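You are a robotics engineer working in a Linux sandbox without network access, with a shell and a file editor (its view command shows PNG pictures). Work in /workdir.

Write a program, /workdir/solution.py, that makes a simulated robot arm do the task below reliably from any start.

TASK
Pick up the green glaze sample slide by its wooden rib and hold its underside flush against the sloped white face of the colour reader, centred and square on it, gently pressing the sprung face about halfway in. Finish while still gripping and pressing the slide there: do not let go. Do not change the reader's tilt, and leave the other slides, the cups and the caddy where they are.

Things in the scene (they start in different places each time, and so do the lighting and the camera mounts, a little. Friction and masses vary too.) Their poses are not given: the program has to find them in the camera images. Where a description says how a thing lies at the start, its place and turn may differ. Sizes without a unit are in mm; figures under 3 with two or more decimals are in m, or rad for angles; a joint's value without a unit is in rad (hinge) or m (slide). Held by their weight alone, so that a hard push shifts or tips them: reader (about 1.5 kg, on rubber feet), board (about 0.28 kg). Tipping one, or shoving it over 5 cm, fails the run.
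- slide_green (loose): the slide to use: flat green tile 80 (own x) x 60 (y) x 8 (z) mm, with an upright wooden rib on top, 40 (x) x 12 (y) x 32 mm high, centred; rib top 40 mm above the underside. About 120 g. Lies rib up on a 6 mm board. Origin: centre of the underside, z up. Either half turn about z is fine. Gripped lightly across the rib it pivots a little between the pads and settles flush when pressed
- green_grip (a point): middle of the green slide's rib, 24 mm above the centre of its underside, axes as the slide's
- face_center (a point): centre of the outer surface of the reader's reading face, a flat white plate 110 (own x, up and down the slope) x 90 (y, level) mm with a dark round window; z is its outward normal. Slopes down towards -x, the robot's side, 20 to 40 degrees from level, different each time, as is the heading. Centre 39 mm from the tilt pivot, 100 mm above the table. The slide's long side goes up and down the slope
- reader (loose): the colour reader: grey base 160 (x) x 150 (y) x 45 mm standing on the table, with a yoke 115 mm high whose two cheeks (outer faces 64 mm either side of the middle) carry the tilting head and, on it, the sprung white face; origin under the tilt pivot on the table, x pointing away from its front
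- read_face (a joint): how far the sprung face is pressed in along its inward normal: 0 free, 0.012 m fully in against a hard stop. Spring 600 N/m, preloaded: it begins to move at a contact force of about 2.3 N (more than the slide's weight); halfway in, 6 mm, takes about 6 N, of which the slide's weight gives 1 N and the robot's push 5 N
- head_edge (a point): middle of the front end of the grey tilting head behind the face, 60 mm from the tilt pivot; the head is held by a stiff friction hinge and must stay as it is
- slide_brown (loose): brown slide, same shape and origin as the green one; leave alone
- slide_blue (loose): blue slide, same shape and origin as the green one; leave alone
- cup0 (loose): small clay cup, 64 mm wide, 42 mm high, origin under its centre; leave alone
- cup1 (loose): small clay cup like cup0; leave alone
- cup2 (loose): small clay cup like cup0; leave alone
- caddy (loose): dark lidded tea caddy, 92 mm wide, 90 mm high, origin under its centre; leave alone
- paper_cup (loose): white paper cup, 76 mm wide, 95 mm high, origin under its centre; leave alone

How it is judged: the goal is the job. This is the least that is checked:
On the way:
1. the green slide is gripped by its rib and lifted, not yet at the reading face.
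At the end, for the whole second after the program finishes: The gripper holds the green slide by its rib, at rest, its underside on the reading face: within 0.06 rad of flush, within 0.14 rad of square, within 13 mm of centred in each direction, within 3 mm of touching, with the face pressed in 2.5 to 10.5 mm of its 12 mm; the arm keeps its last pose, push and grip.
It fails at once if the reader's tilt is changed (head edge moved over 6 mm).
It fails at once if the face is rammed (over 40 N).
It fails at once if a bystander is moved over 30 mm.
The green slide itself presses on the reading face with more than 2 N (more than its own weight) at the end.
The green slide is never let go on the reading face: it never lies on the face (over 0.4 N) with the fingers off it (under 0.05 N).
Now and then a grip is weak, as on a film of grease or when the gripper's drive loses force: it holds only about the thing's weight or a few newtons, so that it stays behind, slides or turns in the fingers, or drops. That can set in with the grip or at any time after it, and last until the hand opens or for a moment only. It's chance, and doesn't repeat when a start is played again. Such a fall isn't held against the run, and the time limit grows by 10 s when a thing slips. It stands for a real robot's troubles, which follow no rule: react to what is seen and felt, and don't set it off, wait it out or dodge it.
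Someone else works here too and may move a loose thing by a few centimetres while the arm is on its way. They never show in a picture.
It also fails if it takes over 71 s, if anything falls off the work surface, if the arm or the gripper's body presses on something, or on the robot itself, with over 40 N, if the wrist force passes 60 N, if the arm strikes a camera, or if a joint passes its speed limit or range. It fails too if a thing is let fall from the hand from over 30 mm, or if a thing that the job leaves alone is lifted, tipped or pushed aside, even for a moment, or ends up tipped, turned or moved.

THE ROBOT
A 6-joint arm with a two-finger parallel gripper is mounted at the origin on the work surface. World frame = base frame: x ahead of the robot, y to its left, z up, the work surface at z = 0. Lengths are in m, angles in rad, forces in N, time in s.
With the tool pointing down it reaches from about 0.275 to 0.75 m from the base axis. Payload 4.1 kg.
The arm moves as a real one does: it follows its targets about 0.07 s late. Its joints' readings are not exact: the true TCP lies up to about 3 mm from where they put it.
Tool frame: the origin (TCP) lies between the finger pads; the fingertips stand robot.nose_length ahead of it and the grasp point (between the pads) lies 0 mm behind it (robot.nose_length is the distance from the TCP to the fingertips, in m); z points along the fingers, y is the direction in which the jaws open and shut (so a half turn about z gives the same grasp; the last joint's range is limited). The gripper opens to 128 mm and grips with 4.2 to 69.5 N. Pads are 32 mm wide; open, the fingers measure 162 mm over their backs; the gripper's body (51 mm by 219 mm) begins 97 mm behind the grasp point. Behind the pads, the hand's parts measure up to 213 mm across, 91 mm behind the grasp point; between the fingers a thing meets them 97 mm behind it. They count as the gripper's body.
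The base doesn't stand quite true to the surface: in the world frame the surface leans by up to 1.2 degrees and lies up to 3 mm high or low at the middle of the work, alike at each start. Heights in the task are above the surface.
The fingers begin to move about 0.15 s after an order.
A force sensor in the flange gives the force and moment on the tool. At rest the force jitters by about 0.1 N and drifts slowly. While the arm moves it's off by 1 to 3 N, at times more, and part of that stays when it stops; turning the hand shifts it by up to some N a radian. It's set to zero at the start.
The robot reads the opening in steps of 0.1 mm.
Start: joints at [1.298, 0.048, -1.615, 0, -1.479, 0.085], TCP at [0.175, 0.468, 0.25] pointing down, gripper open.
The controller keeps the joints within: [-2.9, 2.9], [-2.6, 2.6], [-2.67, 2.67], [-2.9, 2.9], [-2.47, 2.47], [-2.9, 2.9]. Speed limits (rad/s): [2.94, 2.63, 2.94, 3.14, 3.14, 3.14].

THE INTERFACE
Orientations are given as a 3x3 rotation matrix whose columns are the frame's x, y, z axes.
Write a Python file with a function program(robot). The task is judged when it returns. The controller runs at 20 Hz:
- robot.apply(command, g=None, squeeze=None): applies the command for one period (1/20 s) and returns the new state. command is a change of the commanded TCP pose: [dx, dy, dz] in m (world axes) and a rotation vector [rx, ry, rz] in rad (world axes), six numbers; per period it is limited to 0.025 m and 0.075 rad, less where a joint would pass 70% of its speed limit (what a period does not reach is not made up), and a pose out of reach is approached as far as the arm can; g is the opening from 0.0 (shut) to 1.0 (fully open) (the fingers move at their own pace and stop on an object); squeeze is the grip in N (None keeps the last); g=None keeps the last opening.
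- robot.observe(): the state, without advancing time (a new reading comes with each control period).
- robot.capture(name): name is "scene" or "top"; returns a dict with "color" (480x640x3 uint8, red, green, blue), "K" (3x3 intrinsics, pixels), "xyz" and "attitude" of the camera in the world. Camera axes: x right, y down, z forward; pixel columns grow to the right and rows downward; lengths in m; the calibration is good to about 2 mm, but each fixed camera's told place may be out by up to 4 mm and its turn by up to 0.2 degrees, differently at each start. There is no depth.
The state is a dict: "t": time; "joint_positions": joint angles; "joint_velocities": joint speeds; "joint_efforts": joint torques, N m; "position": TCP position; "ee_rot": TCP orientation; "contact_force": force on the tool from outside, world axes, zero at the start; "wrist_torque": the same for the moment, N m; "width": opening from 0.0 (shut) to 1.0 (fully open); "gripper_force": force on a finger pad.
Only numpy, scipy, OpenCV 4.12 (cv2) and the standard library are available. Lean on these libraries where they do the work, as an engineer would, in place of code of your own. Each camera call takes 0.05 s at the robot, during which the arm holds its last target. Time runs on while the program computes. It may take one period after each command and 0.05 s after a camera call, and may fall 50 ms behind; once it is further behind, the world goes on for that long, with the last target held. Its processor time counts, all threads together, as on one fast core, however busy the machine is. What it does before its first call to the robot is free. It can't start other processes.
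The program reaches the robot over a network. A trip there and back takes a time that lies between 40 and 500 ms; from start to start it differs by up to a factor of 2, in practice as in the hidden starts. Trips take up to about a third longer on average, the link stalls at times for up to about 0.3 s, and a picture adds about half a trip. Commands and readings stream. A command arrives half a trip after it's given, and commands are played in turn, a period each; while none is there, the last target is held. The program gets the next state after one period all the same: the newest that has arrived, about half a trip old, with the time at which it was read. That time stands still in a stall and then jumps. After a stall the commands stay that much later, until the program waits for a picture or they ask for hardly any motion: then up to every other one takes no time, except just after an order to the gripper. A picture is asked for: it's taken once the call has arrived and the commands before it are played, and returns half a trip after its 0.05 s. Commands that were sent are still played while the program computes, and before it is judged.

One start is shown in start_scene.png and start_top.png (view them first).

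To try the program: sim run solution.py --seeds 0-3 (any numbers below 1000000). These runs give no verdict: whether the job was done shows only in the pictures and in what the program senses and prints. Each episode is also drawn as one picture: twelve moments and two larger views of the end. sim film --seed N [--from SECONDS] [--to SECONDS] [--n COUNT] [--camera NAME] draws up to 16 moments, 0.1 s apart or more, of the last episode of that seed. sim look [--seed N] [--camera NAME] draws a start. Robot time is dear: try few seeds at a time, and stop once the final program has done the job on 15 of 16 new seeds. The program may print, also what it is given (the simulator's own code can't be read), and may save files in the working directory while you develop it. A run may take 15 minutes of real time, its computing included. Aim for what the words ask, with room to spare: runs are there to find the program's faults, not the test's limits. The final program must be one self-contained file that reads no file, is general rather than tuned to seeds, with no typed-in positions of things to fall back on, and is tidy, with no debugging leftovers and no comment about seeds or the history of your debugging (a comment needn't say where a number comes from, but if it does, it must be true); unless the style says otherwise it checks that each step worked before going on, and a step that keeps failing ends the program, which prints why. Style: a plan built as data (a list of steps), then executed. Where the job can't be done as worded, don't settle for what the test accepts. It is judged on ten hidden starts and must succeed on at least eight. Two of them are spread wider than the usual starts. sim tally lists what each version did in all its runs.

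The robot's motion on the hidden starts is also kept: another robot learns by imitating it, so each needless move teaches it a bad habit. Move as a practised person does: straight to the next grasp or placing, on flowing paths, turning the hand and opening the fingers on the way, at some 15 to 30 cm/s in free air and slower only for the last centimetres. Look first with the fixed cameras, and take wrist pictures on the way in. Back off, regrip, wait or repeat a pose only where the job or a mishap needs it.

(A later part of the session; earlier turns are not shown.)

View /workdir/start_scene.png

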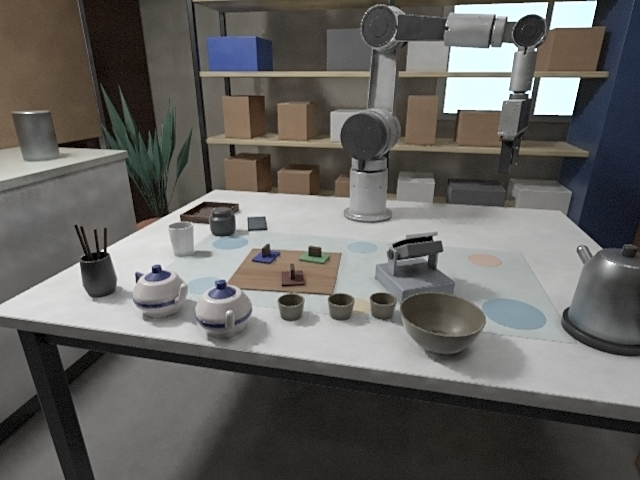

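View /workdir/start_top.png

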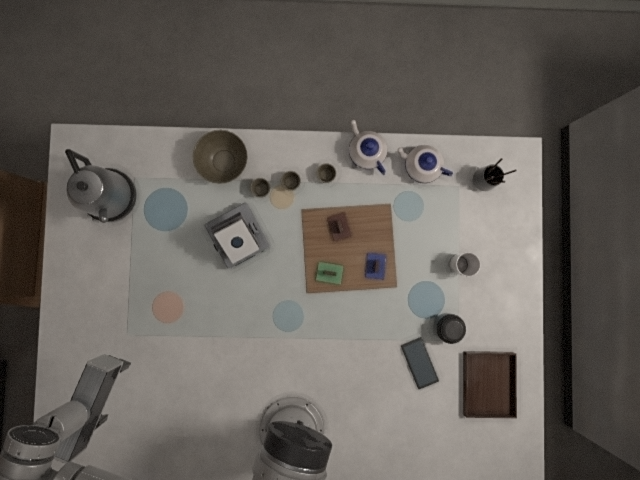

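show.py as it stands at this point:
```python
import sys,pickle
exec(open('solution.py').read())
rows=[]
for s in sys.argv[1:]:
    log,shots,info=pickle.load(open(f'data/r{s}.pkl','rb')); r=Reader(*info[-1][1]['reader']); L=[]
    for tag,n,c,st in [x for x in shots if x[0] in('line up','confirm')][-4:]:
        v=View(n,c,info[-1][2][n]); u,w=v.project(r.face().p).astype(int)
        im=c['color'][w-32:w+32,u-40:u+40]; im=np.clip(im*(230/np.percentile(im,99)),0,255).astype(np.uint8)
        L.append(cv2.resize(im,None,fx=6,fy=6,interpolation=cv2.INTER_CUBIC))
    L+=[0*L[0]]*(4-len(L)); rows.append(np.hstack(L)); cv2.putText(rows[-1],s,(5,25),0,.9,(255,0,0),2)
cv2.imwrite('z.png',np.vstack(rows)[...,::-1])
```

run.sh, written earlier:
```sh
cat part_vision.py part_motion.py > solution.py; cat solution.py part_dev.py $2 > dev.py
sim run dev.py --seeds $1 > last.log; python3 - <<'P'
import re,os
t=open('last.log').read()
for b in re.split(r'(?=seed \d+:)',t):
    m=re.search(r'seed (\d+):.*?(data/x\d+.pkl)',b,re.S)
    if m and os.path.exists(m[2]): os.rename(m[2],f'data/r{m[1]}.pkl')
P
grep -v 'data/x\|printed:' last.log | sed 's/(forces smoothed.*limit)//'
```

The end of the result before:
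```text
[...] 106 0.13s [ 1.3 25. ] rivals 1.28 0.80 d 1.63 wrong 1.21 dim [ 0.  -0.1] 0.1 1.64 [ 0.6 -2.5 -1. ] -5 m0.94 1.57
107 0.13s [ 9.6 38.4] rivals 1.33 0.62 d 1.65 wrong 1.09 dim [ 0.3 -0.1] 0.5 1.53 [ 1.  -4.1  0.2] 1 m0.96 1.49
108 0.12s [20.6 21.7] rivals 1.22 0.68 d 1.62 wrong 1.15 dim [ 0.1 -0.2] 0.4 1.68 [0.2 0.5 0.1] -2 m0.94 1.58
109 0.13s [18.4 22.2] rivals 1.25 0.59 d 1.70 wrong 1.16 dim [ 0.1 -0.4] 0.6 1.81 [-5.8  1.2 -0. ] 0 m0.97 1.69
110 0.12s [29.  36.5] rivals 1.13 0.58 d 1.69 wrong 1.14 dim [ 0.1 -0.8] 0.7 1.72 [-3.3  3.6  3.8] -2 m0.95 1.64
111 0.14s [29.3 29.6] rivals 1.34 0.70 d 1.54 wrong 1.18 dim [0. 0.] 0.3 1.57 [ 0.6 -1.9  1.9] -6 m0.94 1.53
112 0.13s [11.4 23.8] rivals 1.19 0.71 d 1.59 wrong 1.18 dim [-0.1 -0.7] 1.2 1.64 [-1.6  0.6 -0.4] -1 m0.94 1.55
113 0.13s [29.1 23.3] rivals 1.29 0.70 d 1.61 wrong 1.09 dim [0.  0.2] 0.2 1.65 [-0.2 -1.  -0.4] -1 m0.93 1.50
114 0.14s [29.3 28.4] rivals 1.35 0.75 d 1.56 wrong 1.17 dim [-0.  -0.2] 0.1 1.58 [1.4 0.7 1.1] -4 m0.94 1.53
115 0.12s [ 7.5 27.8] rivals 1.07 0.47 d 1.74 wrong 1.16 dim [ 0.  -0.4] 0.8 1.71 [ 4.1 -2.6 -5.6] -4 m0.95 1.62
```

```bash
cd /workdir; bash run.sh 200-215 | grep -v 'drawn\|survey@\|Holding' | cut -c1-170; python3 - <<'E'
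import pickle,numpy as np
for s in list(range(100,116))+list(range(200,216)):
    log,_,I=pickle.load(open(f'data/r{s}.pkl','rb')); d=(I[2][1]['slide'][0]-I[0][1]['slide'][0])*1e3
    if d.any(): print(s,'slide moved',d.round(1))
    w=[l[0] for l in log if l[2].get('squeeze')==60]
    if w: print(s,'weak',set(w),len(w))
E
python3 show.py `seq 200 215`; python3 -c "
import cv2,numpy as np
a=cv2.imread('z.png')[:,960:];h=a.shape[0]//4
cv2.imwrite('z.png',cv2.resize(np.hstack([a[i*h:(i+1)*h] for i in range(4)]),None,fx=.52,fy=.52,interpolation=3))"
```

View /workdir/z.png

```text
seed 200: ran (15.08 s, 0.29 s of it while the program computed)
  peaks : {'wrist_N': 5.04, 'joint_speed': 0.23}
    line up slide in face [-1.4 -0.5 32.3] [ 0.   0.6 -0.1] in hand [-2.  -1.1 -3.5] reader moved [ 0.2 -0.1  0. ] tilt 24.7
    confirm slide in face [0.9 1.4 0. ] [ 0.1 -0.1  0.1] in hand [-1.6 -0.1 -5.3] reader moved [-0.4  0.1 -0.1] tilt 24.7
    push 5.96 grip 7.0 opening 11.9
seed 201: ran (15.4 s, 0.3 s of it while the program computed)
  peaks : {'wrist_N': 5.79, 'joint_speed': 0.27}
    line up slide in face [-1.1  1.6 36.5] [ 0.  -3.9  0. ] in hand [-1.8  1.7  0.5] reader moved [ 0.2  0.1 -0.1] tilt 21.3
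    confirm slide in face [1.3 0.9 0. ] [ 0.  -0.1  0.1] in hand [-2.6  2.2 -1. ] reader moved [ 0.1 -0.1 -0.1] tilt 21.3
    push 5.61 grip 7.0 opening 11.9
seed 202: ran (15.89 s, 0.31 s of it while the program computed)
  peaks : {'wrist_N': 5.24, 'joint_speed': 0.38}
    line up slide in face [ 0.1  0.5 36.7] [-0.  -0.5 -0.2] in hand [-0.7 -0.3  0.9] reader moved [ 0.1 -0.1  0.2] tilt 33.7
    confirm slide in face [-2.9  1.5 -0. ] [ 0.1 -0.1  0.1] in hand [-4.3  0.7 -1.6] reader moved [ 0.   0.1 -0.1] tilt 33.7
    push 6.08 grip 7.0 opening 11.9
seed 203: ran (16.94 s, 0.3 s of it while the program computed)
  peaks : {'wrist_N': 4.28, 'joint_speed': 0.29}
    line up slide in face [-0.4  1.2 37.3] [ 0.  -1.8  0.1] in hand [-1.3  1.   1.2] reader moved [ 0.2  0.1 -0.1] tilt 23.2
    confirm slide in face [1.  1.5 0. ] [ 0.  -0.1  0.1] in hand [-1.6  2.2 -0.9] reader moved [-0.   0.  -0.1] tilt 23.2
    push 5.69 grip 7.0 opening 11.9
seed 204: ran (15.14 s, 0.3 s of it while the program computed)
  peaks : {'wrist_N': 4.89, 'joint_speed': 0.43}
    line up slide in face [ 2.7 -2.  36.6] [-0.  -2.7 -0.1] in hand [ 0.9 -2.3  0.5] reader moved [-0.1 -0.1  0. ] tilt 31.2
    confirm slide in face [0.7 1.1 0. ] [-0.  -0.1 -0. ] in hand [ 0.1 -1.7 -2.4] reader moved [0.2 0.1 0. ] tilt 31.2
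    push 5.73 grip 7.0 opening 11.9
seed 205: ran (16.85 s, 0.25 s of it while the program computed)
  peaks : {'wrist_N': 5.05, 'joint_speed': 0.33}
    line up slide in face [ 2.2  1.4 35.3] [-0.  -3.9 -0.1] in hand [ 1.   0.7 -0.6] reader moved [-0.2 -0.1  0.1] tilt 28.0
    confirm slide in face [0.1 1.3 0. ] [ 0.1 -0.1  0.1] in hand [-1.   1.7 -2.9] reader moved [-0.1  0.2 -0.1] tilt 28.0
    push 5.53 grip 7.0 opening 11.9
seed 206: ran (15.33 s, 0.28 s of it while the program computed)
  peaks : {'wrist_N': 5.41, 'joint_speed': 0.43}
    line up slide in face [-1.8  0.8 36.5] [ 0.1 -1.5  0.1] in hand [-2.6  0.7  0.5] reader moved [ 0.3 -0.1 -0.2] tilt 24.3
    confirm slide in face [0.7 1.2 0. ] [ 0.1 -0.1  0.2] in hand [-3.2  1.6 -0.9] reader moved [-0.3 -0.  -0.2] tilt 24.3
    push 5.67 grip 7.0 opening 11.9
seed 207: ran (16.24 s, 0.17 s of it while the program computed)
  peaks : {'wrist_N': 4.68, 'joint_speed': 0.31}
    line up slide in face [ 1.   2.2 37.5] [ 0.  -3.  -0.1] in hand [0.1 1.6 1.8] reader moved [-0.1 -0.1  0.1] tilt 28.8
    confirm slide in face [-1.6  1.7 -0. ] [ 0.  -0.1  0. ] in hand [-2.9  2.8 -0.2] reader moved [ 0.1  0.  -0. ] tilt 28.8
    push 5.74 grip 7.0 opening 11.9
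seed 208: ran (15.97 s, 0.25 s of it while the program computed)
  peaks : {'wrist_N': 5.88, 'joint_speed': 0.31}
    line up slide in face [ 3.4  0.7 36.8] [ 0.1  0.  -0. ] in hand [2.4 0.  1.2] reader moved [-0.1 -0.  -0. ] tilt 38.9
    confirm slide in face [-4.   2.5 -0. ] [ 0.  -0.1  0. ] in hand [-2.3  2.  -2.2] reader moved [ 0.   0.1 -0. ] tilt 38.9
    push 5.64 grip 7.0 opening 11.9
seed 209: ran (17.62 s, 0.27 s of it while the program computed)
  peaks : {'wrist_N': 4.28, 'joint_speed': 0.38}
    line up slide in face [ 0.3 -0.1 35.6] [-0.  -2.1 -0.1] in hand [-0.6 -0.7 -0. ] reader moved [-0.1 -0.   0.1] tilt 30.6
    confirm slide in face [-1.2  1.5 -0. ] [ 0.  -0.1  0.1] in hand [-3.2  0.3  1. ] reader moved [-0.1  0.  -0.1] tilt 30.6
    push 6.01 grip 9.1 opening 11.9
seed 210: ran (17.0 s, 0.28 s of it while the program computed)
  peaks : {'wrist_N': 4.8, 'joint_speed': 0.37}
    line up slide in face [ 1.5 -2.5 38.1] [ 0.  -4.1  0.1] in hand [ 0.  -2.6  2.1] reader moved [-0.  -0.1 -0.1] tilt 29.0
    confirm slide in face [1.3 1.2 0. ] [ 0.1 -0.1  0.2] in hand [-0.9 -1.8  0.4] reader moved [ 0.1 -0.2 -0.2] tilt 29.0
    push 5.66 grip 7.0 opening 11.9
seed 211: ran (17.84 s, 0.11 s of it while the program computed)
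  peaks : {'wrist_N': 5.35, 'joint_speed': 0.25}
    line up slide in face [ 2.  -0.6 38.8] [-0.  -2.2 -0.2] in hand [ 1.1 -1.3  3. ] reader moved [-0.  -0.1  0.2] tilt 29.5
    confirm slide in face [-1.5  1.8 -0. ] [ 0.1 -0.1  0.1] in hand [-1.8 -0.   0.7] reader moved [-0.2 -0.1 -0.2] tilt 29.5
    push 5.69 grip 7.0 opening 11.9
seed 212: ran (21.02 s, 0.24 s of it while the program computed)
  peaks : {'wrist_N': 5.42, 'joint_speed': 0.25}
    'carry' failed: the slide has left the fingers; going on with 'reopen'.
    line up slide in face [ 1.3  1.3 35.7] [-0.2 -3.5 -0.4] in hand [ 0.3  0.7 -0.2] reader moved [-0.   0.1  0.4] tilt 26.3
    confirm slide in face [0.8 1.2 0. ] [ 0.1 -0.1  0.3] in hand [-0.9  1.5 -2.4] reader moved [-0.1 -0.2 -0.3] tilt 26.3
    push 5.32 grip 7.0 opening 11.9
seed 213: ran (17.13 s, 0.28 s of it while the program computed)
  peaks : {'wrist_N': 4.71, 'joint_speed': 0.27}
    line up slide in face [ 4.7  2.6 40.5] [ 0.  -1.2 -0.1] in hand [2.9 1.8 4.5] reader moved [-0.1 -0.1  0.1] tilt 38.1
    confirm slide in face [-2.   1.8  0. ] [ 0.2 -0.1  0.2] in hand [-0.5  3.5  1.5] reader moved [-0.3  0.1 -0.3] tilt 38.1
    push 5.91 grip 7.0 opening 11.9
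seed 214: ran (17.26 s, 0.29 s of it while the program computed)
  peaks : {'wrist_N': 4.89, 'joint_speed': 0.26}
    line up slide in face [ 1.7 -1.9 38.9] [-0.1 -1.8 -0.1] in hand [ 0.4 -2.5  3.2] reader moved [ 0.  -0.1  0.1] tilt 36.7
    confirm slide in face [-0.6  2.8 -0. ] [-0.  -0.1 -0. ] in hand [-1.4 -0.1 -0.6] reader moved [0.1 0.1 0. ] tilt 36.7
    push 6.30 grip 7.0 opening 12.0
seed 215: ran (16.47 s, 0.25 s of it while the program computed)
  peaks : {'wrist_N': 4.58, 'joint_speed': 0.41}
    line up slide in face [-2.6  3.2 35.5] [ 0.  -2.8  0.1] in hand [-3.4  3.2 -0.5] reader moved [ 0.1  0.1 -0.1] tilt 20.6
    confirm slide in face [0.8 0.7 0. ] [-0.  -0.1 -0. ] in hand [-4.2  3.6 -1.9] reader moved [0.1 0.  0. ] tilt 20.6
    push 5.91 grip 7.0 opening 11.9
16 run
111 weak {'confirm', 'after', 'press'} 31
115 weak {'carry'} 6
200 weak {'carry'} 1
212 weak {'carry'} 13
```

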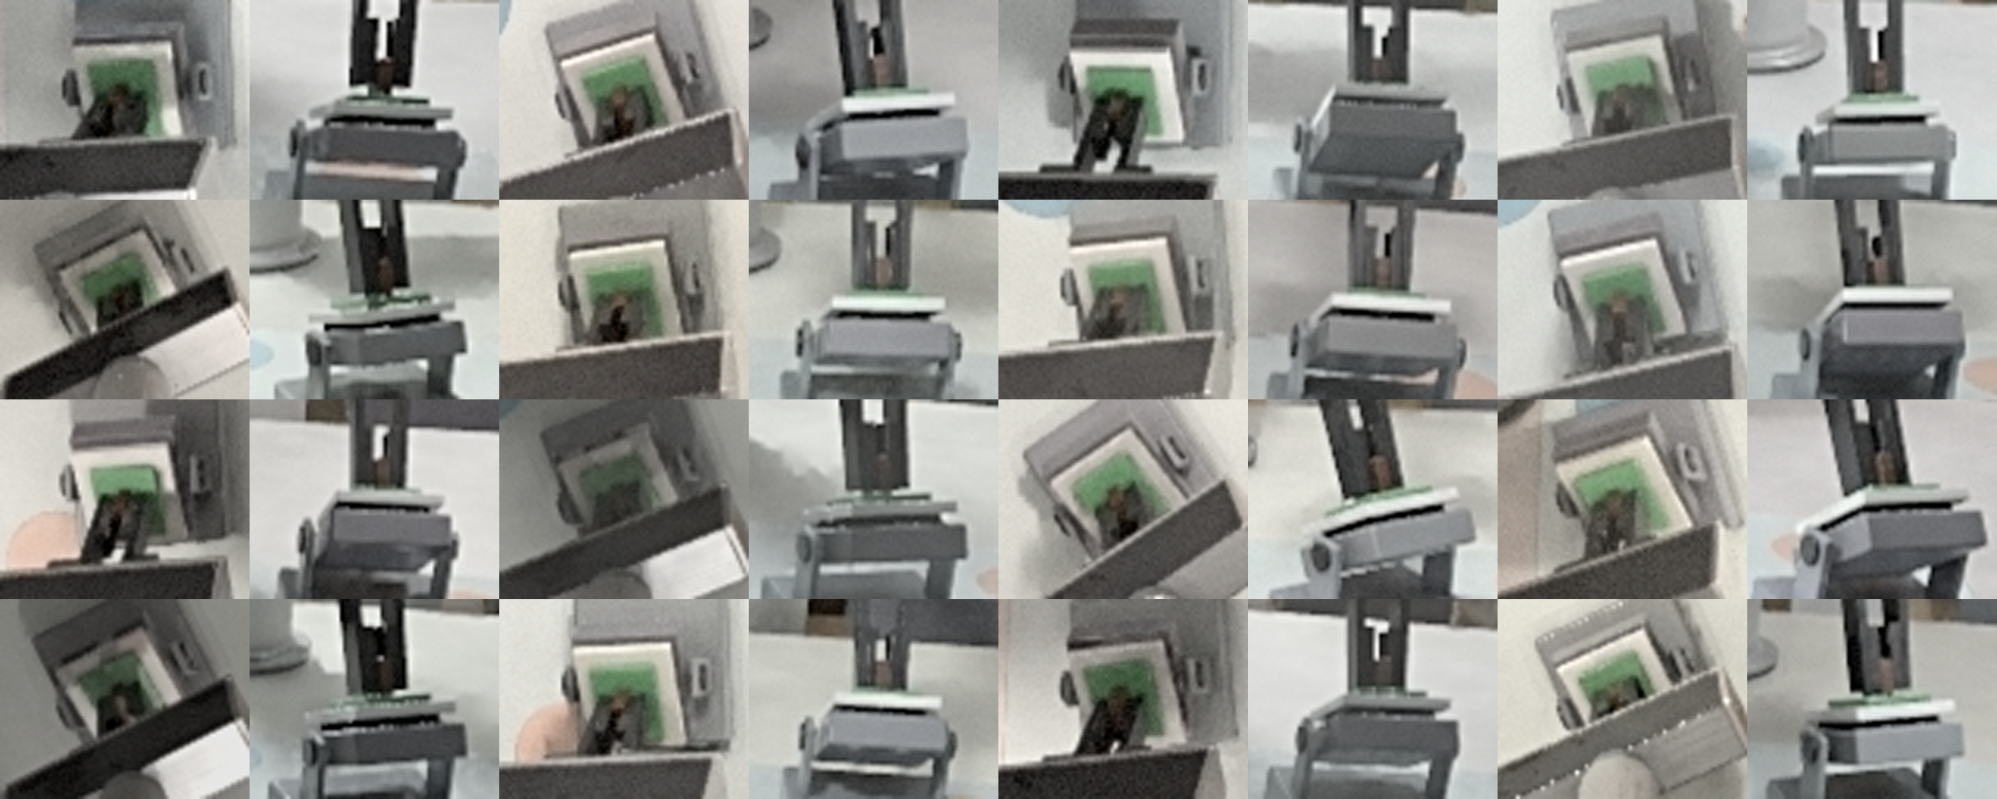

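```bash
cd /workdir; sim run solution.py --seeds 103 | tee l.log; cp $(grep -o '/workdir/pics/.*png' l.log) z2.png; grep -n -i 'seed\|debug\|pickle\|open(' solution.py; wc -l solution.py
python3 - <<'E'
import pickle,numpy as np,cv2
L=[]
for s in range(200,216):
    log,sh,_=pickle.load(open(f'data/r{s}.pkl','rb')); T=[x[2]['color'][130:350,270:510].astype(float) for x in sh if x[1]=='top']
    L.append(np.clip(128+2*(T[-1]*T[0].mean()/T[-1].mean()-T[0]),0,255).astype(np.uint8))
    if s in(200,209): print(s,[round(l[3]['gripper_force']) for l in log if l[0] in('carry','press')][::2])
cv2.imwrite('z.png',np.vstack([np.hstack(L[i:i+4]) for i in range(0,16,4)])[...,::-1])
E
```

View /workdir/z2.png

View /workdir/z.png

```text
seed 103: ran (15.42 s, 0.28 s of it while the program computed)
  peaks (forces smoothed over 0.04 s; joint_speed as a share of its limit): {'wrist_N': 5.28, 'joint_speed': 0.53}
  printed:
    Holding the slide on the face with 5.9 N.
seed 103 drawn, picture: /workdir/pics/film_90_103.png
1 run
882:    def reopen(self):
949 solution.py
200 [20, 20, 20, 20, 20, 20, 20, 20, 20, 20, 20, 20, 20, 60, 60, 60, 60, 60, 60, 60, 60, 60, 60, 60, 60, 60, 60, 60, 60, 60, 60, 60, 60, 60, 60, 60, 60, 60, 60, 60, 60, 60, 60, 60, 60, 60, 7, 7, 7, 7, 7, 7, 7, 7, 7, 7, 7, 7]
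209 [20, 20, 20, 20, 20, 20, 20, 20, 20, 20, 20, 20, 20, 20, 20, 20, 20, 20, 20, 20, 20, 20, 20, 20, 20, 20, 20, 20, 20, 20, 20, 20, 20, 20, 20, 20, 20, 20, 20, 20, 20, 20, 20, 20, 20, 20, 20, 20, 20, 20, 20, 20, 20, 20, 20, 7, 7, 7, 8, 8, 8, 8, 8, 9, 9, 9, 9, 9, 9]
```

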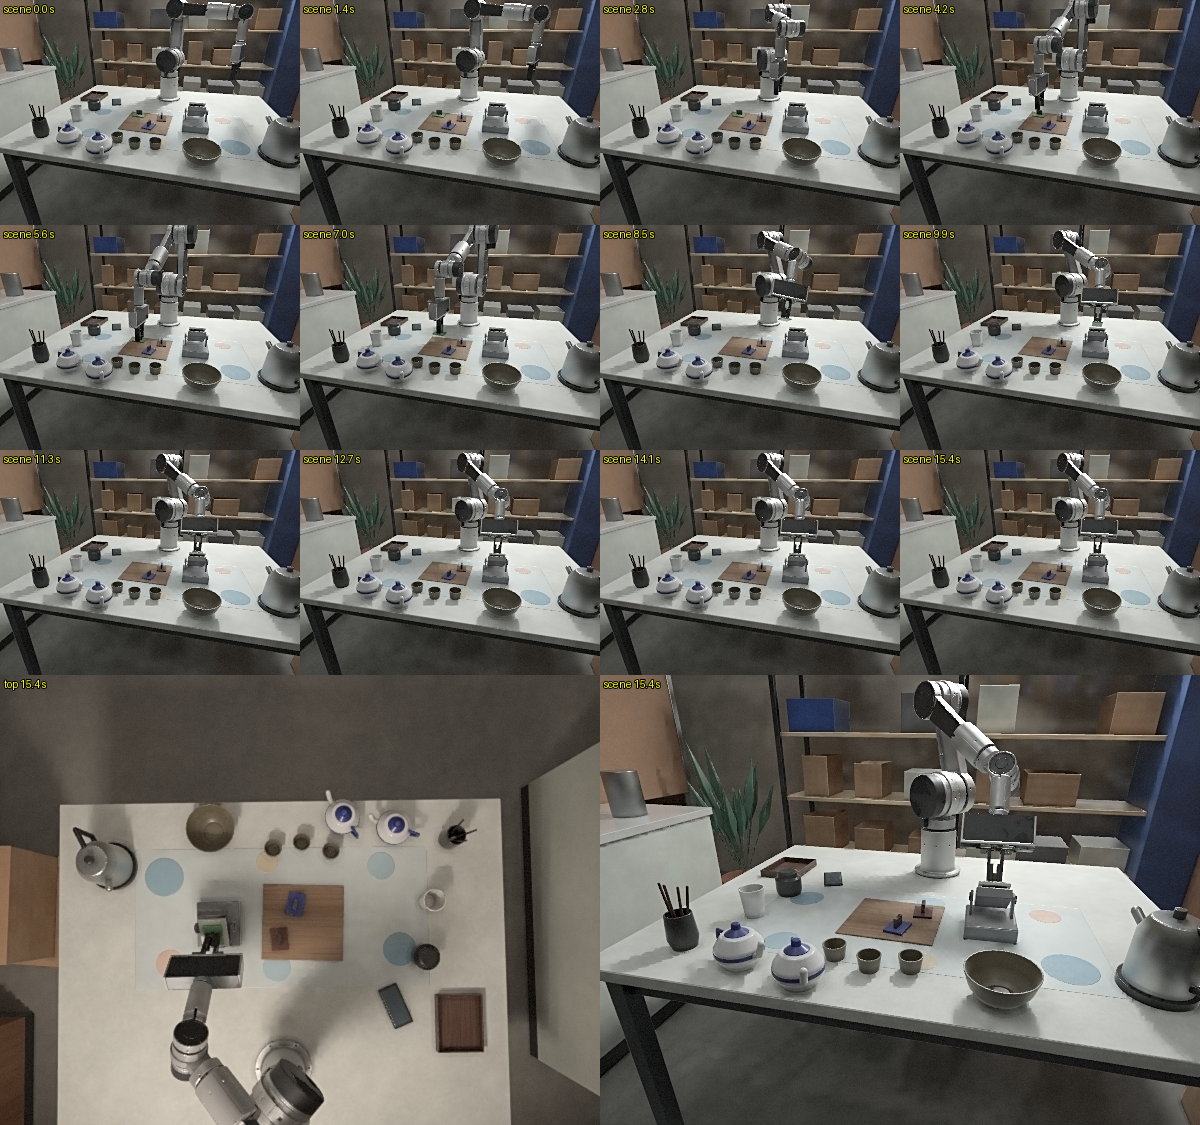

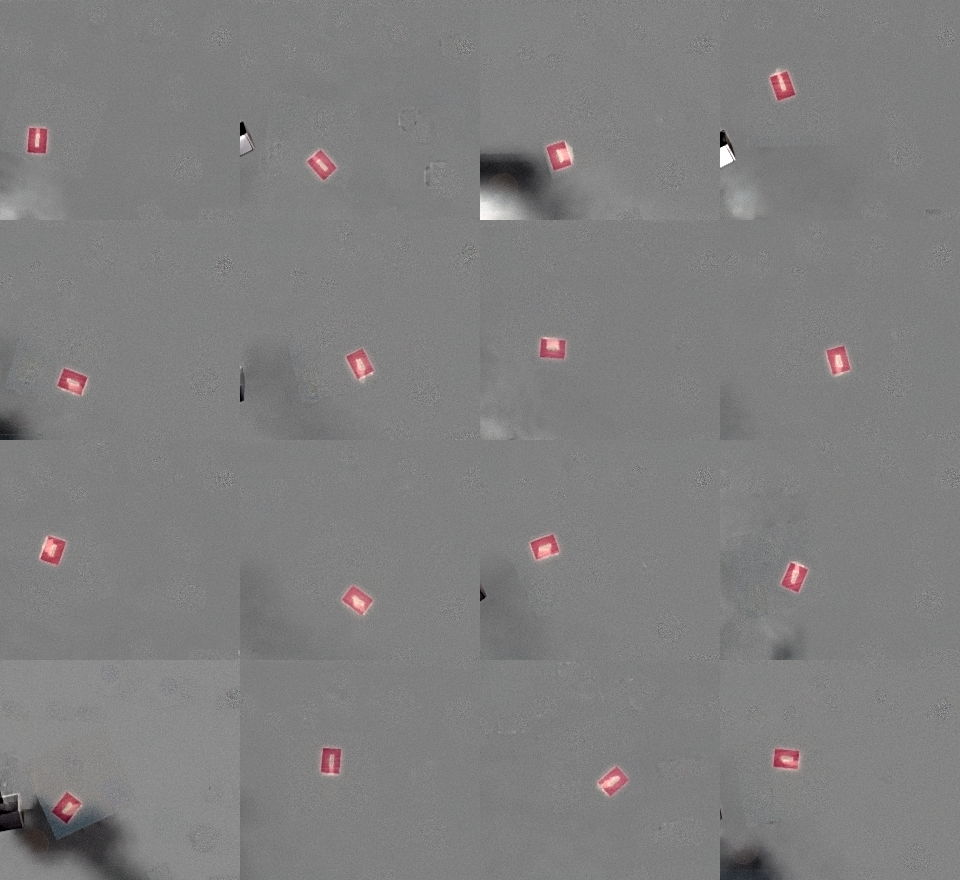

